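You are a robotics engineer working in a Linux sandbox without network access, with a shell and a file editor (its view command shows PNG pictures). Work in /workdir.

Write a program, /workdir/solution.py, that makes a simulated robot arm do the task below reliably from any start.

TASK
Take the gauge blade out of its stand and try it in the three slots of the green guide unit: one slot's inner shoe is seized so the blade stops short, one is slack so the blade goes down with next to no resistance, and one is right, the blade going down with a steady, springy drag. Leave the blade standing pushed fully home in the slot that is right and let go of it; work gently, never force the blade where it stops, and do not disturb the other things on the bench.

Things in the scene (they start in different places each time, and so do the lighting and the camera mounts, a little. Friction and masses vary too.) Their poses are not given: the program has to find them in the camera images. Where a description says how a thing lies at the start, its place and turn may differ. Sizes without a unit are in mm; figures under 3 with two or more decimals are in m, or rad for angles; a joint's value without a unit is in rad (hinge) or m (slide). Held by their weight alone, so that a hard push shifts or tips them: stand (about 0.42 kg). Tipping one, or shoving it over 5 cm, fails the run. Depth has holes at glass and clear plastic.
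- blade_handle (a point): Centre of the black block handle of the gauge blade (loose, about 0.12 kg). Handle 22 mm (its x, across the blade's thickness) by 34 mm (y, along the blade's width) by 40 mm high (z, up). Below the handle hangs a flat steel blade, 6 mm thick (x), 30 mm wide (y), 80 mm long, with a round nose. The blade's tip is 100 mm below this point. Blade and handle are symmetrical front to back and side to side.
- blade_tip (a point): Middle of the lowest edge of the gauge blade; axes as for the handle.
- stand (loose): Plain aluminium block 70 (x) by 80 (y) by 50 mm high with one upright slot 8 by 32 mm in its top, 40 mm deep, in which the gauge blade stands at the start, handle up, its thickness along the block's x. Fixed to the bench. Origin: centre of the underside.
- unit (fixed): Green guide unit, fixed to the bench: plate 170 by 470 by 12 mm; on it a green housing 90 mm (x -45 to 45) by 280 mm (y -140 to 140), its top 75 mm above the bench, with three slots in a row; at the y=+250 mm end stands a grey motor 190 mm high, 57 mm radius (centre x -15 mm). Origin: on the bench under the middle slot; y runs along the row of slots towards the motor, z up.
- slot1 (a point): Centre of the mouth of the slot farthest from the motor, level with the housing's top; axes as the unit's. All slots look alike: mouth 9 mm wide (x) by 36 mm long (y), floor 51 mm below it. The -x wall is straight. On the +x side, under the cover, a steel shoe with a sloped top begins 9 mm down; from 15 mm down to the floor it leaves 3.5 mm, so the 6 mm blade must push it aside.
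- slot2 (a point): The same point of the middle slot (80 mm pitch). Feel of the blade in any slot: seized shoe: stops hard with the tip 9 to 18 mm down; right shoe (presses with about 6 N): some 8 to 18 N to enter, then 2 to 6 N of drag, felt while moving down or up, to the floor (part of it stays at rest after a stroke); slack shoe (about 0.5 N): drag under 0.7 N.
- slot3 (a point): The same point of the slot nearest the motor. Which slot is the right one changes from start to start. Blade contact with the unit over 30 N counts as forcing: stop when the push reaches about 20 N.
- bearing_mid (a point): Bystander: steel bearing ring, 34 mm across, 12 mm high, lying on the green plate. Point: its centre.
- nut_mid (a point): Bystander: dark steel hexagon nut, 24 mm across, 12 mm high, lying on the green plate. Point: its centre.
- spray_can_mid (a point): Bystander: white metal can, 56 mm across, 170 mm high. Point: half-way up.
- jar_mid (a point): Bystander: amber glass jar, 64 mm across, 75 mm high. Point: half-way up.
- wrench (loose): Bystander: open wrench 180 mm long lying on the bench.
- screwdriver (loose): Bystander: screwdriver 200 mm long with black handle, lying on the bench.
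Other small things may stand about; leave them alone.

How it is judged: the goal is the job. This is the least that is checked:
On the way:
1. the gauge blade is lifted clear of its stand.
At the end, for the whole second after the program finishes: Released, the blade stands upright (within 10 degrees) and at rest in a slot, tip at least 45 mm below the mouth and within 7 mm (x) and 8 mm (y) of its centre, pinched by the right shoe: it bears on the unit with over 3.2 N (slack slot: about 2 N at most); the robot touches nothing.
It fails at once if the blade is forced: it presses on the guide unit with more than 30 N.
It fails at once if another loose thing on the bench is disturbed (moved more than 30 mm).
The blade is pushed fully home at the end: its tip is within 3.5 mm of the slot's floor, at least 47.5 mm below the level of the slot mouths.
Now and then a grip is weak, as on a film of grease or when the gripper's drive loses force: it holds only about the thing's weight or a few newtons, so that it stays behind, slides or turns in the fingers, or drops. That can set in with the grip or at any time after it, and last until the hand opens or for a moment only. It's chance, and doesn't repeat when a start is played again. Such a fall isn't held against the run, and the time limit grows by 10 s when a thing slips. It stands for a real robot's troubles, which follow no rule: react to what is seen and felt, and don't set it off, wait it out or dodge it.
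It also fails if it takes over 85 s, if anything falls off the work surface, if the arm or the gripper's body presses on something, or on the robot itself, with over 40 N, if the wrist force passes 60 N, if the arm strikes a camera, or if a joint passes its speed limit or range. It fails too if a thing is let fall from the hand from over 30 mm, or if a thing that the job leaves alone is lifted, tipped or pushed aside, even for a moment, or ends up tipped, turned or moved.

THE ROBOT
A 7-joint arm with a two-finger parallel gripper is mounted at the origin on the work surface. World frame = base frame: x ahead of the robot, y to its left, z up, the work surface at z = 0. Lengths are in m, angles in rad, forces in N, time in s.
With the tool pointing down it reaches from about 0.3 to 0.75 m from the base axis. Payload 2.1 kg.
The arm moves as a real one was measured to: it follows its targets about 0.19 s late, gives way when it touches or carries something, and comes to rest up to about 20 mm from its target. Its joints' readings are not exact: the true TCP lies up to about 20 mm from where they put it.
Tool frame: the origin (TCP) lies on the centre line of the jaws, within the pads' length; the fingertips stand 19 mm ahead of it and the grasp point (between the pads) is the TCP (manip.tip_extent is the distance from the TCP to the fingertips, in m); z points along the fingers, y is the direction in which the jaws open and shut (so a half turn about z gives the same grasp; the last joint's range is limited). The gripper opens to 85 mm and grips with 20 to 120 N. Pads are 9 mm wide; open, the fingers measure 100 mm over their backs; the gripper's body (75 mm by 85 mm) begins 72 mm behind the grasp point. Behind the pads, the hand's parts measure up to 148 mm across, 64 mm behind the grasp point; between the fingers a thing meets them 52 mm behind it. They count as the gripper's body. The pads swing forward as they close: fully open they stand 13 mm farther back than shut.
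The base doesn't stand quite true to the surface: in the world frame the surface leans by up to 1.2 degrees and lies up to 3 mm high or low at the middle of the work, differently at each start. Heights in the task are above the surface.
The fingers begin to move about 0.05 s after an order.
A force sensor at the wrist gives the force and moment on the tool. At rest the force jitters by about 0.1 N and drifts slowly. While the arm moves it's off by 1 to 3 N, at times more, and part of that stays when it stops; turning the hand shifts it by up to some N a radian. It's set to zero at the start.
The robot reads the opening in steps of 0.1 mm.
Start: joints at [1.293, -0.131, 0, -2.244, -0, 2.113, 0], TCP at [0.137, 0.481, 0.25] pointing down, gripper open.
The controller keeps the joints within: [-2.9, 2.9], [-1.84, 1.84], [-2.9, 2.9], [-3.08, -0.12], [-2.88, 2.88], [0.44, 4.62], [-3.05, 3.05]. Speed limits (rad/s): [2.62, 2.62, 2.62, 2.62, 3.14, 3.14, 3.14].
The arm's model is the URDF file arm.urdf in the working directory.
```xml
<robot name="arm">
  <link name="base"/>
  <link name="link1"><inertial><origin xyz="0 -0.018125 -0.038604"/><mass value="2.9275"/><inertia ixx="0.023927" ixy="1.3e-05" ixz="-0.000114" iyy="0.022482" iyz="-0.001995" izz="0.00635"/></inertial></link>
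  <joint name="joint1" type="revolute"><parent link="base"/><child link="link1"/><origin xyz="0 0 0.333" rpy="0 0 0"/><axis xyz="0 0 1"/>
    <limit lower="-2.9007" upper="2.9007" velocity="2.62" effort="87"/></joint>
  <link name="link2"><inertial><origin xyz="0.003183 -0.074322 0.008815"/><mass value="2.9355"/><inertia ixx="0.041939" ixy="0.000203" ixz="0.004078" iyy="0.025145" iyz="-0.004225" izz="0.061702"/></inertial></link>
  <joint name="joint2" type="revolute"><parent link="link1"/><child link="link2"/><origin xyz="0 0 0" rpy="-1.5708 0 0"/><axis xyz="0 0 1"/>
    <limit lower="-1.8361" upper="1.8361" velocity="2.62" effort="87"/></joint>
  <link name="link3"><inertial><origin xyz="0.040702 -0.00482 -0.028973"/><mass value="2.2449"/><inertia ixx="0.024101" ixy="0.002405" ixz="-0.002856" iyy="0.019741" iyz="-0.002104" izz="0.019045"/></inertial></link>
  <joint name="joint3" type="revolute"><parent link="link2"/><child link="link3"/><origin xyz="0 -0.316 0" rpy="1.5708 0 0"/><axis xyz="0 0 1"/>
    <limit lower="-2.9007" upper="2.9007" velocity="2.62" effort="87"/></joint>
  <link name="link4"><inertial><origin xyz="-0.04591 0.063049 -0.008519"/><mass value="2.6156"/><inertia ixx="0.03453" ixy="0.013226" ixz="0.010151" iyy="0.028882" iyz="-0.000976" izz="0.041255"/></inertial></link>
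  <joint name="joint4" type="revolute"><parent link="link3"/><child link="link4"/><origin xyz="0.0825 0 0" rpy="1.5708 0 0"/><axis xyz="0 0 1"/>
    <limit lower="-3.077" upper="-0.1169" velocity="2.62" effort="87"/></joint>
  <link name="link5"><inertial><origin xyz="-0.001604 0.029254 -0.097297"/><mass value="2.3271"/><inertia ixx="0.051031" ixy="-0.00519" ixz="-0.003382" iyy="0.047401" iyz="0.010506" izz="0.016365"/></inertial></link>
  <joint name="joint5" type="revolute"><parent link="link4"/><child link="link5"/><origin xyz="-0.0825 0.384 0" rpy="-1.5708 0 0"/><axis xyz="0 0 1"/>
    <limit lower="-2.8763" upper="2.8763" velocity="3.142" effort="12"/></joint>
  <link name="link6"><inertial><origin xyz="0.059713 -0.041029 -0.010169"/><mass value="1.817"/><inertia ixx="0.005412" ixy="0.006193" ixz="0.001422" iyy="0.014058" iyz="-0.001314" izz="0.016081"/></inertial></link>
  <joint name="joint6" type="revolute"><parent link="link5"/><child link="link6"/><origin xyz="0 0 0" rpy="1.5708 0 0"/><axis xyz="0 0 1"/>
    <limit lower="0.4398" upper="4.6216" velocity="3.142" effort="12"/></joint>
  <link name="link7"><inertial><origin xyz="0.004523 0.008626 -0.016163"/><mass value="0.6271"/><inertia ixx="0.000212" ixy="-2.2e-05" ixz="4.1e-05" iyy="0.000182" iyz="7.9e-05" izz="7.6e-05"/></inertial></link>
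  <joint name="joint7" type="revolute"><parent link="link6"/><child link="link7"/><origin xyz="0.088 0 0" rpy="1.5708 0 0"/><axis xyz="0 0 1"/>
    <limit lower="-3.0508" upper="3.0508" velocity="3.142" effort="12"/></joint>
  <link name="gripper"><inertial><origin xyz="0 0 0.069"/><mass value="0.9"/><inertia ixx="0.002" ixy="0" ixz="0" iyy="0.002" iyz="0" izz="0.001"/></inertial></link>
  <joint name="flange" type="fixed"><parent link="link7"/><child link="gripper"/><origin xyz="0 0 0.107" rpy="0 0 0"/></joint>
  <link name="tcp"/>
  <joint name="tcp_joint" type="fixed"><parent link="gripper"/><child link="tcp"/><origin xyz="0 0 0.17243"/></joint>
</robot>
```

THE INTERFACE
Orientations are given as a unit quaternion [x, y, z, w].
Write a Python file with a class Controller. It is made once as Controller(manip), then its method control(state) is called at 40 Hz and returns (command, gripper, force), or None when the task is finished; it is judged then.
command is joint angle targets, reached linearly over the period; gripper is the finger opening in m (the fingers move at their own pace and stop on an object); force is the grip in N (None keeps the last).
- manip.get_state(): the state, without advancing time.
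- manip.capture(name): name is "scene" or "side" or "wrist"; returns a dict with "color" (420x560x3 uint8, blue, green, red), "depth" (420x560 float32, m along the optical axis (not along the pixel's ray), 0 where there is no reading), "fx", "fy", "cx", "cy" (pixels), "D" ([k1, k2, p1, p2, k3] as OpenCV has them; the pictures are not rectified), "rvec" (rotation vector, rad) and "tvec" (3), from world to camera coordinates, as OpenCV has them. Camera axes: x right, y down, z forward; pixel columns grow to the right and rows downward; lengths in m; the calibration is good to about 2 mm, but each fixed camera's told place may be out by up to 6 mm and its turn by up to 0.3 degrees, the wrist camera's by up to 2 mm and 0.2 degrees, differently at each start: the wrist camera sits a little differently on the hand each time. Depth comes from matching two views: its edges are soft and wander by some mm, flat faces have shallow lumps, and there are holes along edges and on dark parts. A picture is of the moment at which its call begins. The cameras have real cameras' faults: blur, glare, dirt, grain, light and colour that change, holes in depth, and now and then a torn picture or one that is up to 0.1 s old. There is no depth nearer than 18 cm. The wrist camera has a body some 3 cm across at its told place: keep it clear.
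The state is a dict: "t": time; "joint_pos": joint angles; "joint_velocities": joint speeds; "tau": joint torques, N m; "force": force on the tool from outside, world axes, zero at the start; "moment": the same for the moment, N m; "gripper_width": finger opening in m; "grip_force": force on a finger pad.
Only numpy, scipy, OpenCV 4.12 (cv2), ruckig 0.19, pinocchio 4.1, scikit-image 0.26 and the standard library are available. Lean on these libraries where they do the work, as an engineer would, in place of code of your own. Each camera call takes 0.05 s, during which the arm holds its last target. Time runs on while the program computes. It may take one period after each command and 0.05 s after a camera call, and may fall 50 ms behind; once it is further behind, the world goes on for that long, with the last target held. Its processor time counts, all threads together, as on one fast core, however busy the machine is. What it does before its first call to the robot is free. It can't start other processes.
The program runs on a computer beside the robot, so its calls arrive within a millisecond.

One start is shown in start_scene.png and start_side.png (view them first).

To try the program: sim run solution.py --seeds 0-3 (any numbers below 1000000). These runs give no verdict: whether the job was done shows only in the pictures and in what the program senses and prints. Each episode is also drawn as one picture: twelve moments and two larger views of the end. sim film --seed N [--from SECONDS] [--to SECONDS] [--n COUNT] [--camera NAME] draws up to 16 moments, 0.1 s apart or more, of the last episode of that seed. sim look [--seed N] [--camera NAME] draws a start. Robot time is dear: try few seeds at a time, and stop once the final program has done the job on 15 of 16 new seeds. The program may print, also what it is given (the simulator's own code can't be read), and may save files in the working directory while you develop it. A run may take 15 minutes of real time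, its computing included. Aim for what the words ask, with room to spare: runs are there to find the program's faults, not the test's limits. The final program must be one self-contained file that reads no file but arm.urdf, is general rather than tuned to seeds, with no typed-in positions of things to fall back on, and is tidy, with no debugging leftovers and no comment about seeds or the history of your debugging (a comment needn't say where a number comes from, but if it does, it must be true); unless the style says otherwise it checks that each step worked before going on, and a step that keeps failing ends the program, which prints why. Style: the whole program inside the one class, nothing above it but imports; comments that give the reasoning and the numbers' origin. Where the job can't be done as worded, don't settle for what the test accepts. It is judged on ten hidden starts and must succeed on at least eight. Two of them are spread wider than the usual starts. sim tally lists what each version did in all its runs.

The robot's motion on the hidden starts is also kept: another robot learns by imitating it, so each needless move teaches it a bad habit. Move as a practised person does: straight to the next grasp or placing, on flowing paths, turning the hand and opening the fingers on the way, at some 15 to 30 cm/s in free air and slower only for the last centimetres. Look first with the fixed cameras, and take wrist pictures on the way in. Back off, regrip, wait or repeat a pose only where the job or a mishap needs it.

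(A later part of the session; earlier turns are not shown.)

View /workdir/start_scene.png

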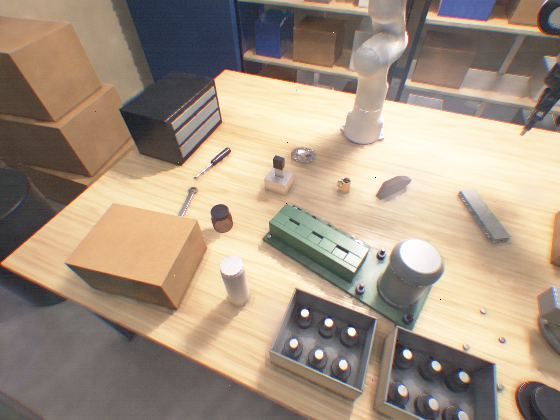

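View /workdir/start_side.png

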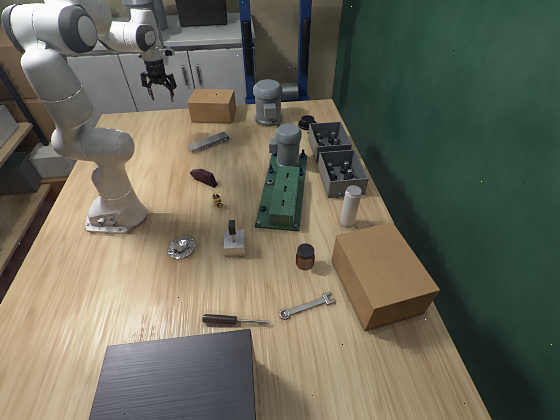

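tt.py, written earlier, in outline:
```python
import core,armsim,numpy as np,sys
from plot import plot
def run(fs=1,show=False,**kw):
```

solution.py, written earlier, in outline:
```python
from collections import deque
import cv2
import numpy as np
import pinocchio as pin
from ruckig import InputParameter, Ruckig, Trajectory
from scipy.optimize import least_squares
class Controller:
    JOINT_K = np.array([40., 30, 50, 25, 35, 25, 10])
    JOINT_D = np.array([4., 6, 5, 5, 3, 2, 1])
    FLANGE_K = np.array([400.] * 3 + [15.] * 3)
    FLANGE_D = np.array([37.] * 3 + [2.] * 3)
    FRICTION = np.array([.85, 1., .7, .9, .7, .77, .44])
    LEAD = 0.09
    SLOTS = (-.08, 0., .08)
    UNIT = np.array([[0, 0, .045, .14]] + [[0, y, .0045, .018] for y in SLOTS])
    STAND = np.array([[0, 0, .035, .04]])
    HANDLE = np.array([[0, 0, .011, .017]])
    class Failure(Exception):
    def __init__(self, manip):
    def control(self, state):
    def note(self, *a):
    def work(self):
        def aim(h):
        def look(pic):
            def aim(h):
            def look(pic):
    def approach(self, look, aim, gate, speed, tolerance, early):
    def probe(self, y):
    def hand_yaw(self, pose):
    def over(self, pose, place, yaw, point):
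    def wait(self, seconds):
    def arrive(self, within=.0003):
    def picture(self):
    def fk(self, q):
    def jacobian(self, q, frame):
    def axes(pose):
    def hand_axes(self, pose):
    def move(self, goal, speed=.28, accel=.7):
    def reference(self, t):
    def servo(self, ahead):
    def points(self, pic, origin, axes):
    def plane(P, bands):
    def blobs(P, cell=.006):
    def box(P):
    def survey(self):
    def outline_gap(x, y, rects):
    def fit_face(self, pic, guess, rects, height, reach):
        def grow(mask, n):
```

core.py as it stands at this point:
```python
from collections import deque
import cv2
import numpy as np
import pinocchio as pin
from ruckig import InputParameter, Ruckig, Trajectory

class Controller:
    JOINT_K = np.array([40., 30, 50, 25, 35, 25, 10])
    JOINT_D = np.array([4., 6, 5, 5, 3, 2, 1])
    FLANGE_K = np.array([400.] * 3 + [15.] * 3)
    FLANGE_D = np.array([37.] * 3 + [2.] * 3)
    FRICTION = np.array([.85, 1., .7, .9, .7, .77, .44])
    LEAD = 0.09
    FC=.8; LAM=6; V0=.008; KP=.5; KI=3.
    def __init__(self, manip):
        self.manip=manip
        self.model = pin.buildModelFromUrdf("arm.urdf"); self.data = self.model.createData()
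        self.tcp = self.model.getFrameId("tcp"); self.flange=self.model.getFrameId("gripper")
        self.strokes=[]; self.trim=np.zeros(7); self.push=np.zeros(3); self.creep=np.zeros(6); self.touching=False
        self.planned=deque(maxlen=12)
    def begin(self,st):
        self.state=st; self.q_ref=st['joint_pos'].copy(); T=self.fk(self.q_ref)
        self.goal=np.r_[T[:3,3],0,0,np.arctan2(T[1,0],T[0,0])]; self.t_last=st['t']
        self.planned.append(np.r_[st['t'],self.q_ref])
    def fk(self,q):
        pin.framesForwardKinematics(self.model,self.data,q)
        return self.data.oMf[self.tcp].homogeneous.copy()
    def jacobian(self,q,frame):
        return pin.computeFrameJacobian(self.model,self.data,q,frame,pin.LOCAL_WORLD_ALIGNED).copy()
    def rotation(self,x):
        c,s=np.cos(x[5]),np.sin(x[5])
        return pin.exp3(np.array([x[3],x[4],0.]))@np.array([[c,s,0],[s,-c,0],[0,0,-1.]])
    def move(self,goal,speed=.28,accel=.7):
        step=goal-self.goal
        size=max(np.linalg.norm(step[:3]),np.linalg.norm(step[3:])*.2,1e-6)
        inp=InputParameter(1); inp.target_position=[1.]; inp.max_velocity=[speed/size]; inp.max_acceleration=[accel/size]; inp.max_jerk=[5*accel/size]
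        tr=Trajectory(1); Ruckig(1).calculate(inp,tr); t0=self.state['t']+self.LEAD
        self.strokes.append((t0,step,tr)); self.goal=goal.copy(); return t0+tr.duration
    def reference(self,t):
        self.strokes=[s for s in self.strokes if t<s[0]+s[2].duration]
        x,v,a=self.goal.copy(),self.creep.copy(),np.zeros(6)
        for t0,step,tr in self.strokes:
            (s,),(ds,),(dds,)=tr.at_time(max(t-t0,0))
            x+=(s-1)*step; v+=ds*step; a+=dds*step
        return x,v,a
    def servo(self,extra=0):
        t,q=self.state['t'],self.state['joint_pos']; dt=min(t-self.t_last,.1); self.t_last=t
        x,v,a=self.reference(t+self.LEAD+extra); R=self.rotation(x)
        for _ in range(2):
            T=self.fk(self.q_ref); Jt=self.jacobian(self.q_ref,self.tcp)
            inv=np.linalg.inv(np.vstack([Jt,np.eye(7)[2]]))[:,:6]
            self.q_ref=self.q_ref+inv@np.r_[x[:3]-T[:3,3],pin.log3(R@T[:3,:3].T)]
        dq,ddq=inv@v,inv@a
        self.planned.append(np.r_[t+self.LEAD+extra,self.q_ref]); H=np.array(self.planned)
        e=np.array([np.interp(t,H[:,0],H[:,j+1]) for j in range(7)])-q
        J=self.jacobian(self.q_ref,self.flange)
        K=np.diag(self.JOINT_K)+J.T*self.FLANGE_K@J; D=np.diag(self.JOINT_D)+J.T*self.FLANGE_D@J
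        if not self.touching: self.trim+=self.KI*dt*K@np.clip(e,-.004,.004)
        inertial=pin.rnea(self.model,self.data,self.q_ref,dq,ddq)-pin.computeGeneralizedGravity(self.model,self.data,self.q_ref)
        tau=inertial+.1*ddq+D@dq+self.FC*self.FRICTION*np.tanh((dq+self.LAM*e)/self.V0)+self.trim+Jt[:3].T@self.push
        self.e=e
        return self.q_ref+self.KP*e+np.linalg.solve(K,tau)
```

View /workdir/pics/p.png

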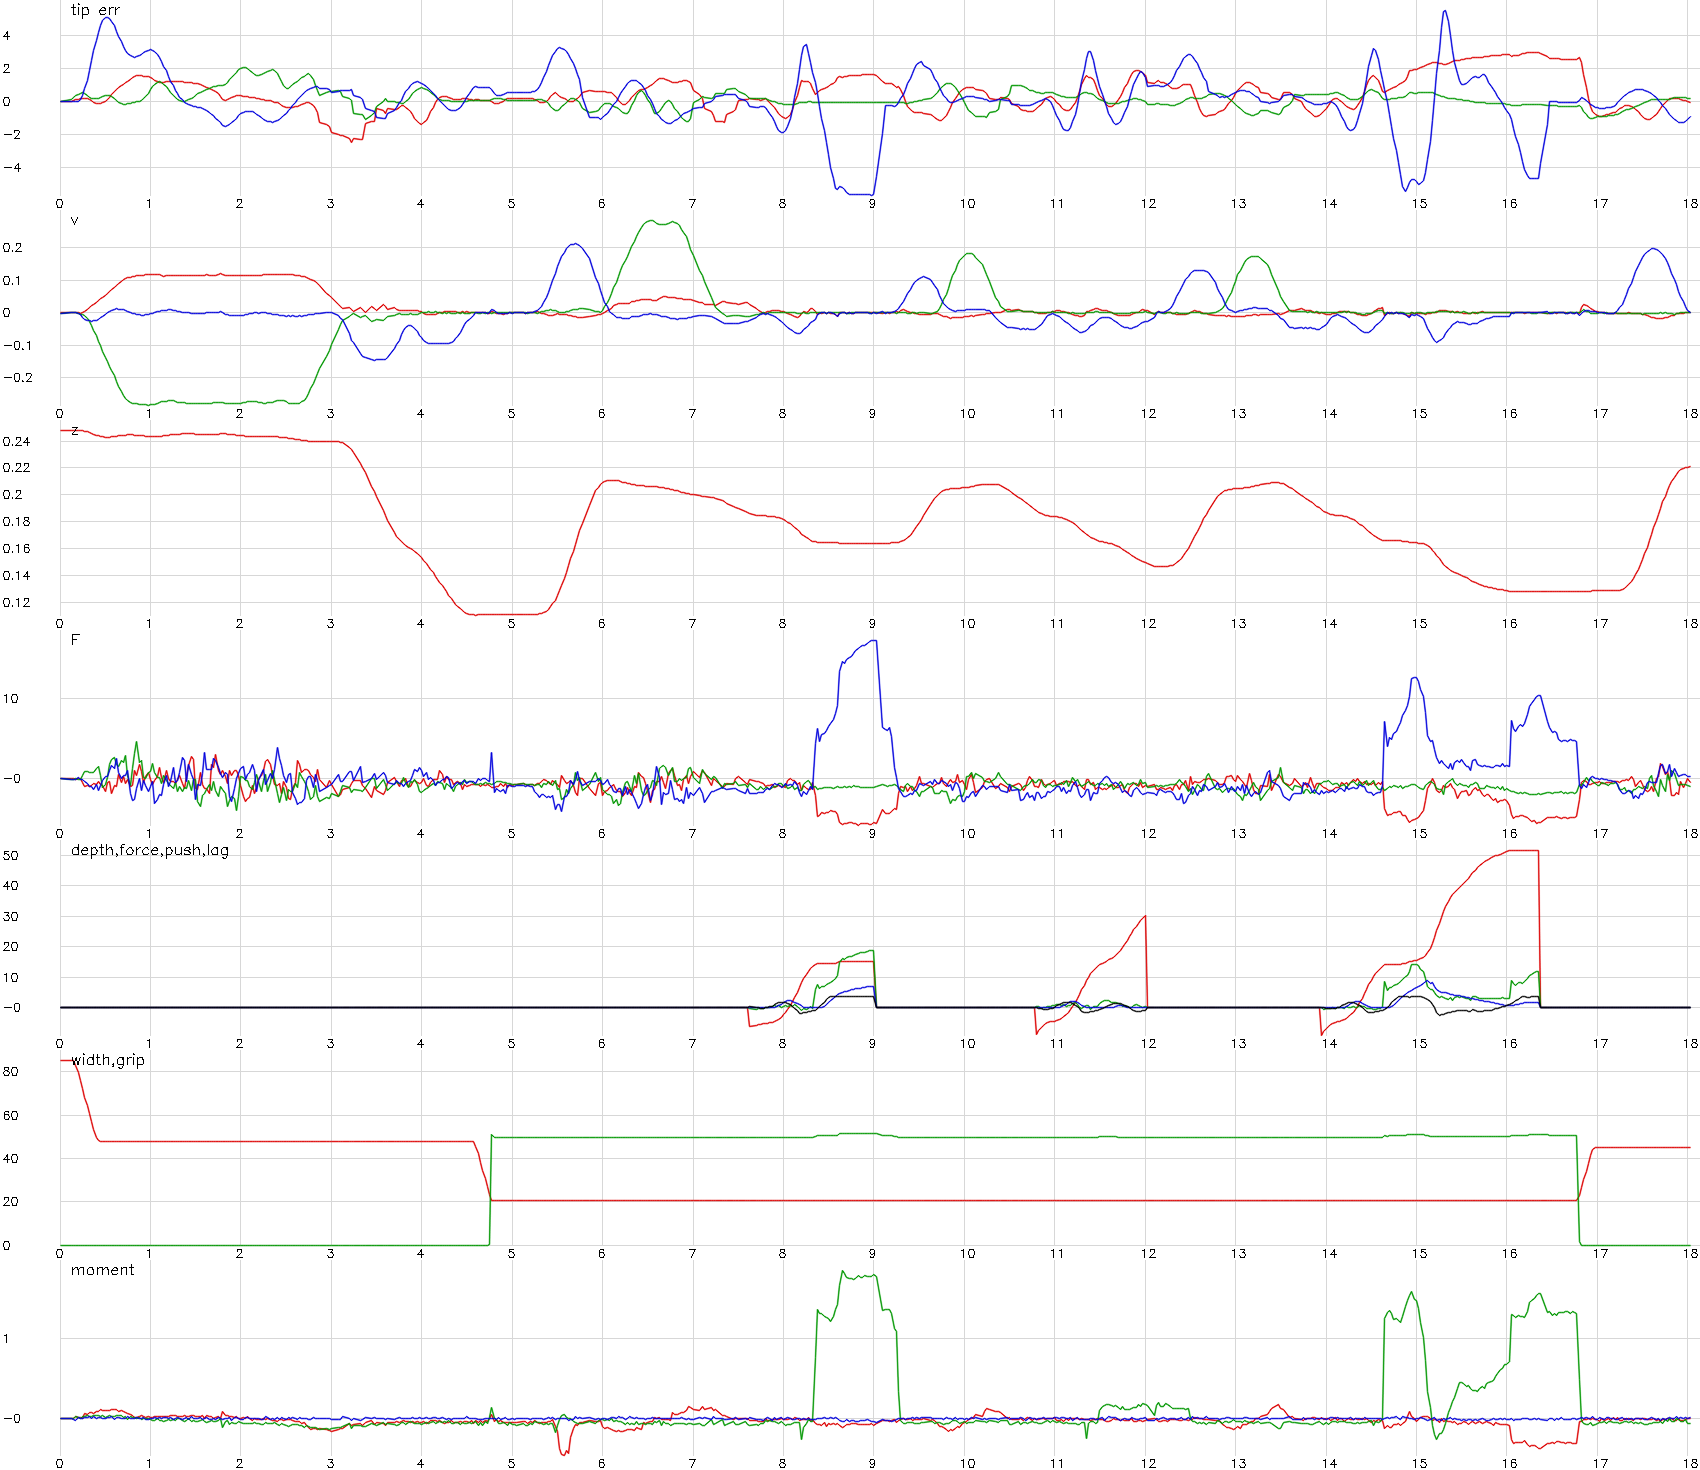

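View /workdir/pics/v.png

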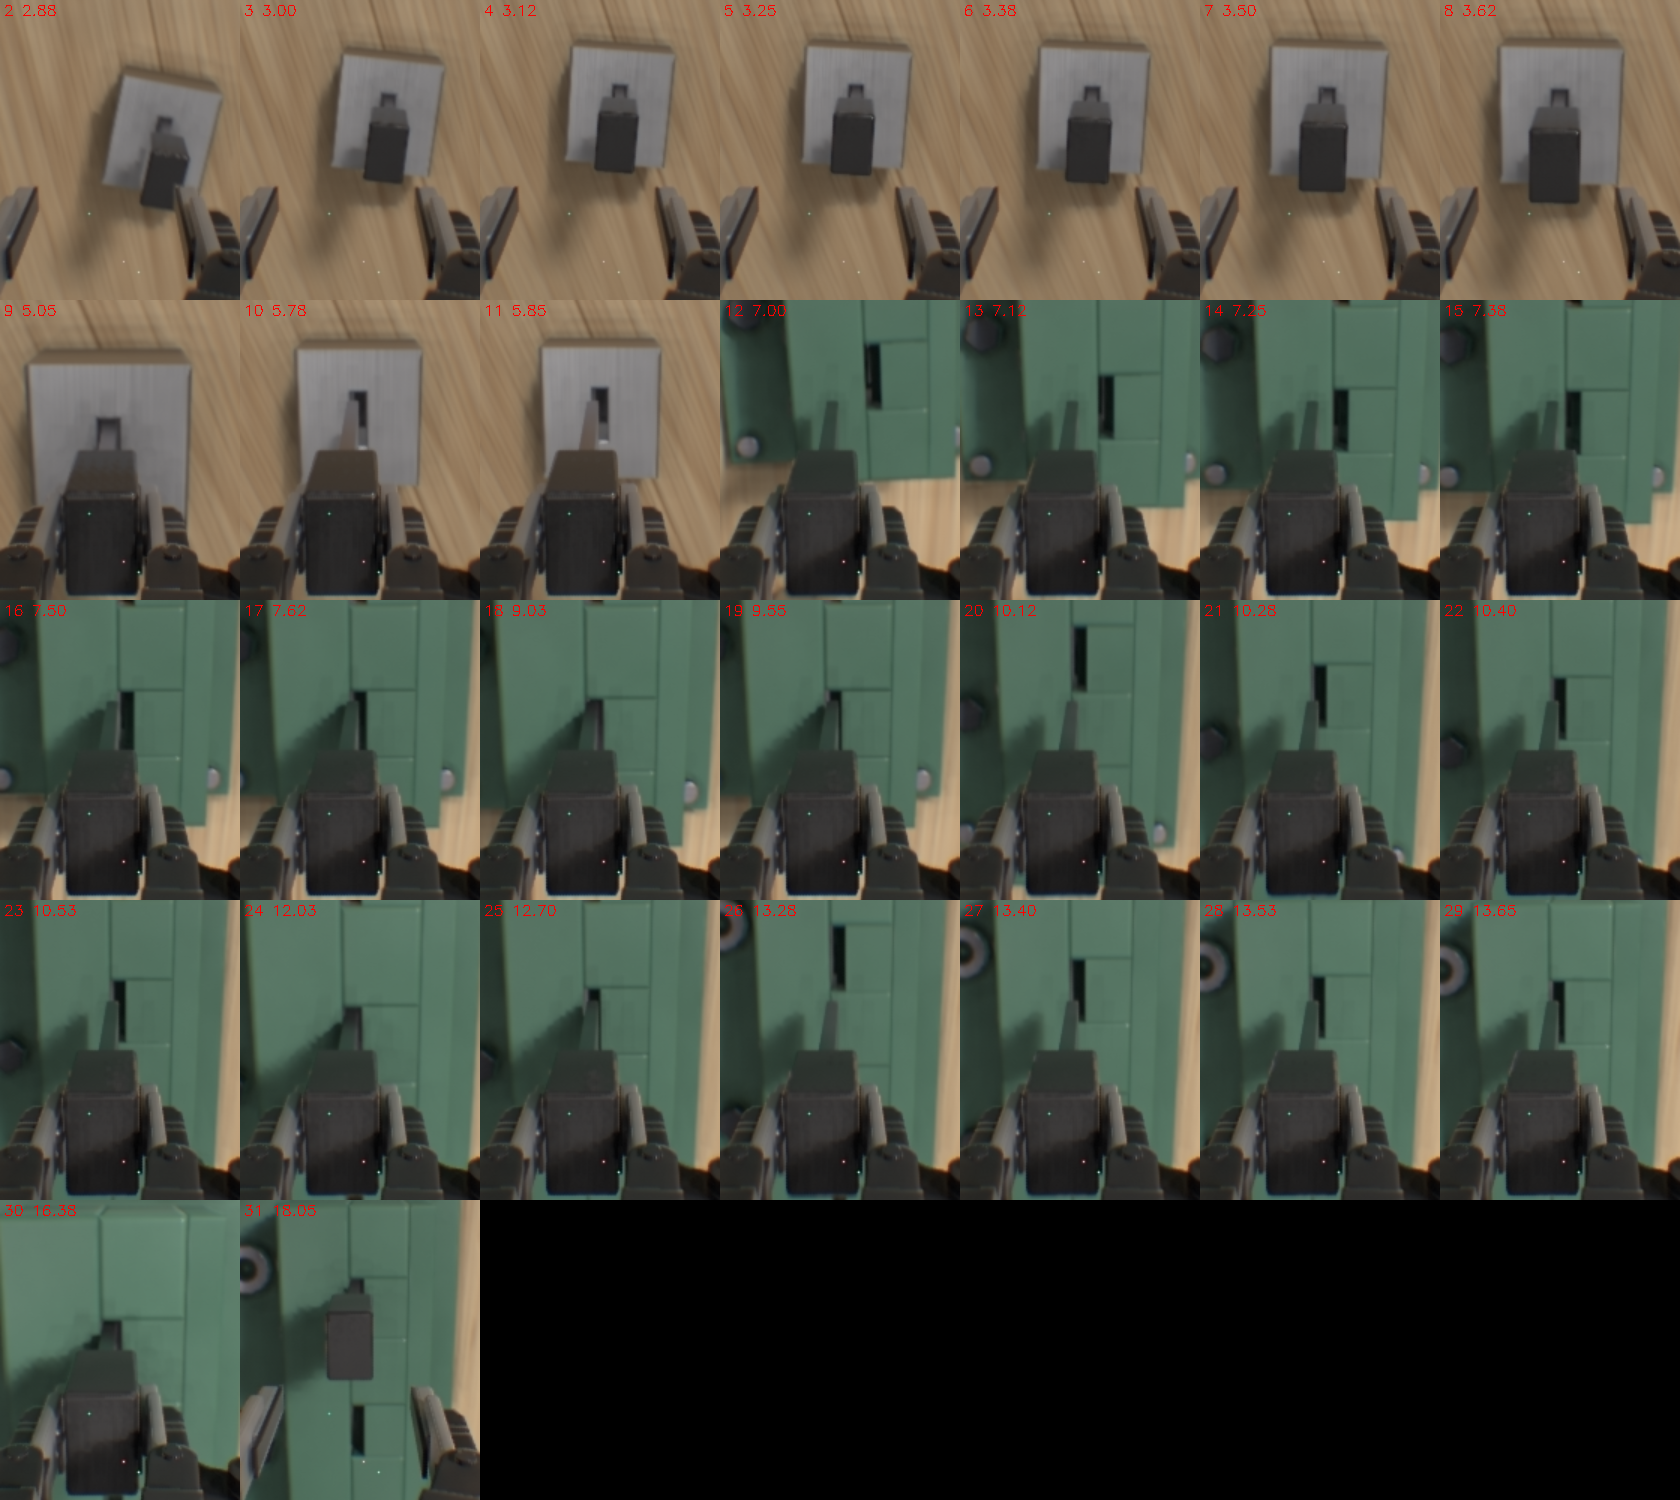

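```bash
cd /workdir; cat > h.py <<'E'
import solution,pickle,numpy as np,sys,cv2
np.set_printoptions(precision=1,suppress=True,linewidth=200)
c=solution.Controller(None)
log,pics,notes=pickle.load(open('data/r%s.pkl'%sys.argv[1],'rb'))
o=[]
for i in map(int,sys.argv[2:]):
    p=pics[i];T=c.fk(p['st']['joint_pos']);P=c.points(p,T[:3,3],T[:3,:3])*1e3
    z=P[170:280,225:310,2];d=cv2.applyColorMap(np.clip(np.nan_to_num(z)/130*255,0,255).astype('uint8'),cv2.COLORMAP_TURBO);d[np.isnan(z)]=0
    Q=P[(np.abs(P[...,1])<14)&(np.abs(P[...,0])<40)&(P[...,2]<130)]
    s=np.full((440,340,3),255,'uint8')
    for x,y,z in Q: cv2.circle(s,(int(200+x*3),int(z*3)),1,(255,0,0) if abs(y)<3 else (0,0,255),-1)
    for z in (20,100): cv2.line(s,(0,z*3),(340,z*3),(0,160,0))
    o.append(np.vstack([cv2.resize(p['color'][170:280,225:310],None,fx=4,fy=4),cv2.resize(d,None,fx=4,fy=4,interpolation=0),s]))
    print(i,[ (np.median(Q[(Q[:,2]>a)&(Q[:,2]<a+15)&(abs(Q[:,1])<6)],0)) for a in (30,45,60,75,90)])
cv2.imwrite('pics/v.png',np.hstack(o))
E
python h.py 7 10 12 15 18 30 2>/dev/null
```

View /workdir/pics/v.png

```text
10 [array([-16. ,   0.5,  36.8], dtype=float32), array([-16. ,   0.5,  52.1], dtype=float32), array([-16. ,   0.5,  67.4], dtype=float32), array([-15.2,  -0.6,  81.9], dtype=float32), array([-15.7,   0.8,  94.3], dtype=float32)]
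12 [array([-16. ,  -0.1,  37.3], dtype=float32), array([-16.1,   0.5,  52.5], dtype=float32), array([-16.1,   0.5,  66.2], dtype=float32), array([-15.8,   0.8,  82.7], dtype=float32), array([-15.7,   0.5,  95.6], dtype=float32)]
15 [array([-15.8,   0.7,  37.3], dtype=float32), array([-15.9,   0.5,  52.1], dtype=float32), array([-15.9,   0.3,  69.4], dtype=float32), array([-15.8,   0.3,  82.7], dtype=float32), array([-15.3,   0.3,  96.2], dtype=float32)]
18 [array([-15.9,   0.3,  36.4], dtype=float32), array([-15.7,   0.8,  53.4], dtype=float32), array([-15.7,   1.5,  68.7], dtype=float32), array([-26.4,  -0.5,  85.3], dtype=float32), array([-7.9, -2.3, 94.8], dtype=float32)]
30 [array([-15.9,   0.7,  37.9], dtype=float32), array([-26.6,  -0.2,  48.9], dtype=float32), array([-12.8,  -3.1,  60.9], dtype=float32), array([nan, nan, nan], dtype=float32), array([nan, nan, nan], dtype=float32)]
```

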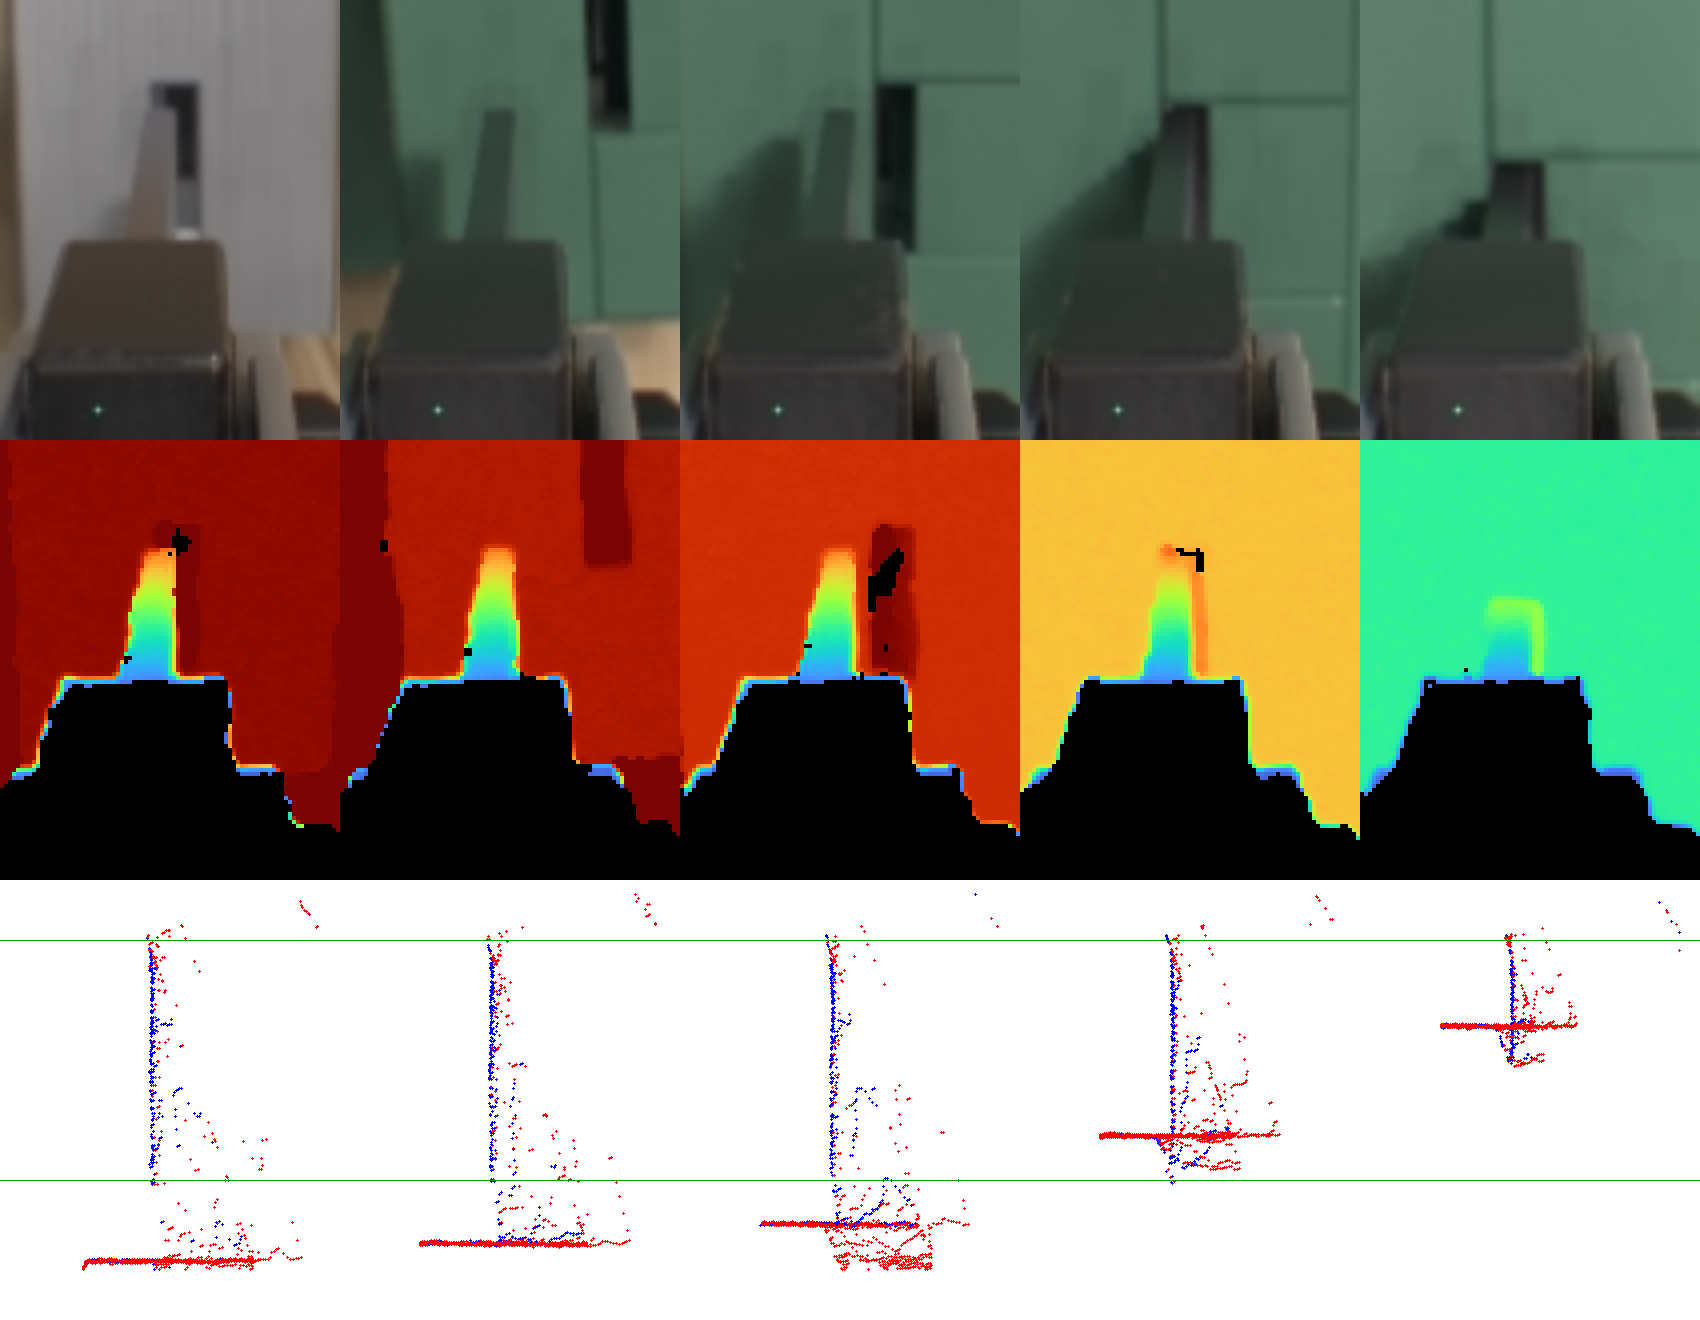

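```bash
cd /workdir; python - <<'E'
s=open('core.py').read()
s=s.replace("FC=.8; LAM=6; V0=.008; KP=.5; KI=3.","FC=.9; LAM=6; V0=.008; KP=.7; KI=3.; TD=.0; TF=0.")
s=s.replace("np.r_[st['t'],self.q_ref])","np.r_[st['t'],self.q_ref,np.zeros(7)])").replace("extra,self.q_ref]);","extra,self.q_ref,dq]);")
s=s.replace("        J=self.jacobian(self.q_ref,self.flange)","        de=np.array([np.interp(t,H[:,0],H[:,j+8]) for j in range(7)])-self.state['joint_velocities']\n        J=self.jacobian(self.q_ref,self.flange)")
s=s.replace("self.LAM*e)","self.LAM*(e+self.TF*de))").replace("self.KP*e+","self.KP*e+self.TD*de+")
open('core.py','w').write(s)
E
cat > t2.py <<'E'
from tt import run
from multiprocessing import Pool
def f(a): run(a[0],**a[1])
Pool(4).map(f,[(fs,kw) for kw in (dict(),dict(TD=.05),dict(TD=.1),dict(TD=.1,KP=1),dict(TD=.06,TF=.04),dict(TD=.06,KI=2)) for fs in (.8,1,1.25)],1)
E
OMP_NUM_THREADS=1 python t2.py | sort
```

```text
0.8 {'TD': 0.05} [0.9 0.1 0.2 0.1 0.8 0.3 0.7 0.2 0.4 0.5 0.5] rms [0.37 0.39 0.28 0.56 0.76 0.68]
0.8 {'TD': 0.06, 'KI': 2} [0.9 0.1 0.3 0.1 0.8 0.3 0.6 0.4 0.3 0.3 0.3] rms [0.37 0.36 0.31 0.56 0.75 0.71]
0.8 {'TD': 0.06, 'TF': 0.04} [0.8 0.1 0.2 0.1 0.5 0.3 0.7 0.2 0.5 0.3 0.3] rms [0.35 0.35 0.27 0.61 0.79 0.55]
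0.8 {'TD': 0.1, 'KP': 1} [0.8 0.1 0.2 0.1 0.7 0.3 0.6 0.2 0.3 0.4 0.4] rms [0.31 0.35 0.25 0.65 0.73 0.49]
0.8 {'TD': 0.1} [0.9 0.  0.2 0.2 0.9 0.2 0.5 0.3 0.3 0.3 0.3] rms [0.33 0.33 0.26 0.61 0.73 0.58]
0.8 {} [1.1 0.2 0.1 0.2 0.6 0.5 0.8 0.1 0.5 0.6 0.5] rms [0.45 0.38 0.39 0.54 0.93 0.54]
1 {'TD': 0.05} [1.2 0.1 0.2 0.2 0.5 0.4 0.1 0.2 0.1 0.4 0.3] rms [0.28 0.31 0.33 1.13 0.72 0.86]
1 {'TD': 0.06, 'KI': 2} [1.4 0.2 0.3 0.2 0.3 0.5 0.2 0.2 0.2 0.4 0.3] rms [0.31 0.32 0.3  1.23 0.81 0.81]
1 {'TD': 0.06, 'TF': 0.04} [1.2 0.1 0.2 0.2 0.4 0.5 0.1 0.2 0.2 0.5 0.3] rms [0.28 0.32 0.31 1.16 0.76 0.82]
1 {'TD': 0.1, 'KP': 1} [0.9 0.2 0.2 0.5 0.4 0.4 0.2 0.2 0.1 0.7 0.5] rms [0.26 0.33 0.27 1.1  0.74 0.76]
1 {'TD': 0.1} [1.1 0.1 0.2 0.2 0.4 0.5 0.1 0.2 0.2 0.7 0.4] rms [0.29 0.33 0.29 1.18 0.73 0.89]
1 {} [1.3 0.1 0.3 0.1 0.9 0.5 0.3 0.2 0.4 0.5 0.6] rms [0.38 0.39 0.53 0.99 0.71 0.97]
1.25 {'TD': 0.05} [2.1 0.5 0.2 1.9 0.9 0.9 0.3 0.1 2.  1.2 0.4] rms [0.85 0.6  0.79 1.9  2.86 2.6 ]
1.25 {'TD': 0.06, 'KI': 2} [2.3 1.  0.4 2.1 1.  1.  0.7 0.  2.1 1.2 0.6] rms [0.91 0.72 0.81 2.14 3.04 2.51]
1.25 {'TD': 0.06, 'TF': 0.04} [2.1 0.5 0.2 1.9 0.9 0.9 0.5 0.2 2.  1.2 0.4] rms [0.85 0.62 0.79 1.91 2.84 2.59]
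1.25 {'TD': 0.1, 'KP': 1} [1.5 0.9 0.2 1.8 0.6 0.8 0.5 0.1 1.3 1.1 0.4] rms [0.71 0.55 0.64 1.75 2.39 2.05]
1.25 {'TD': 0.1} [2.  0.5 0.1 2.3 0.8 0.7 0.6 0.1 2.  1.4 0.5] rms [0.85 0.62 0.73 1.92 2.85 2.56]
1.25 {} [2.  0.6 0.3 1.4 1.  0.9 0.2 0.  1.2 1.1 0.5] rms [0.87 0.65 0.97 2.02 2.95 2.57]
```

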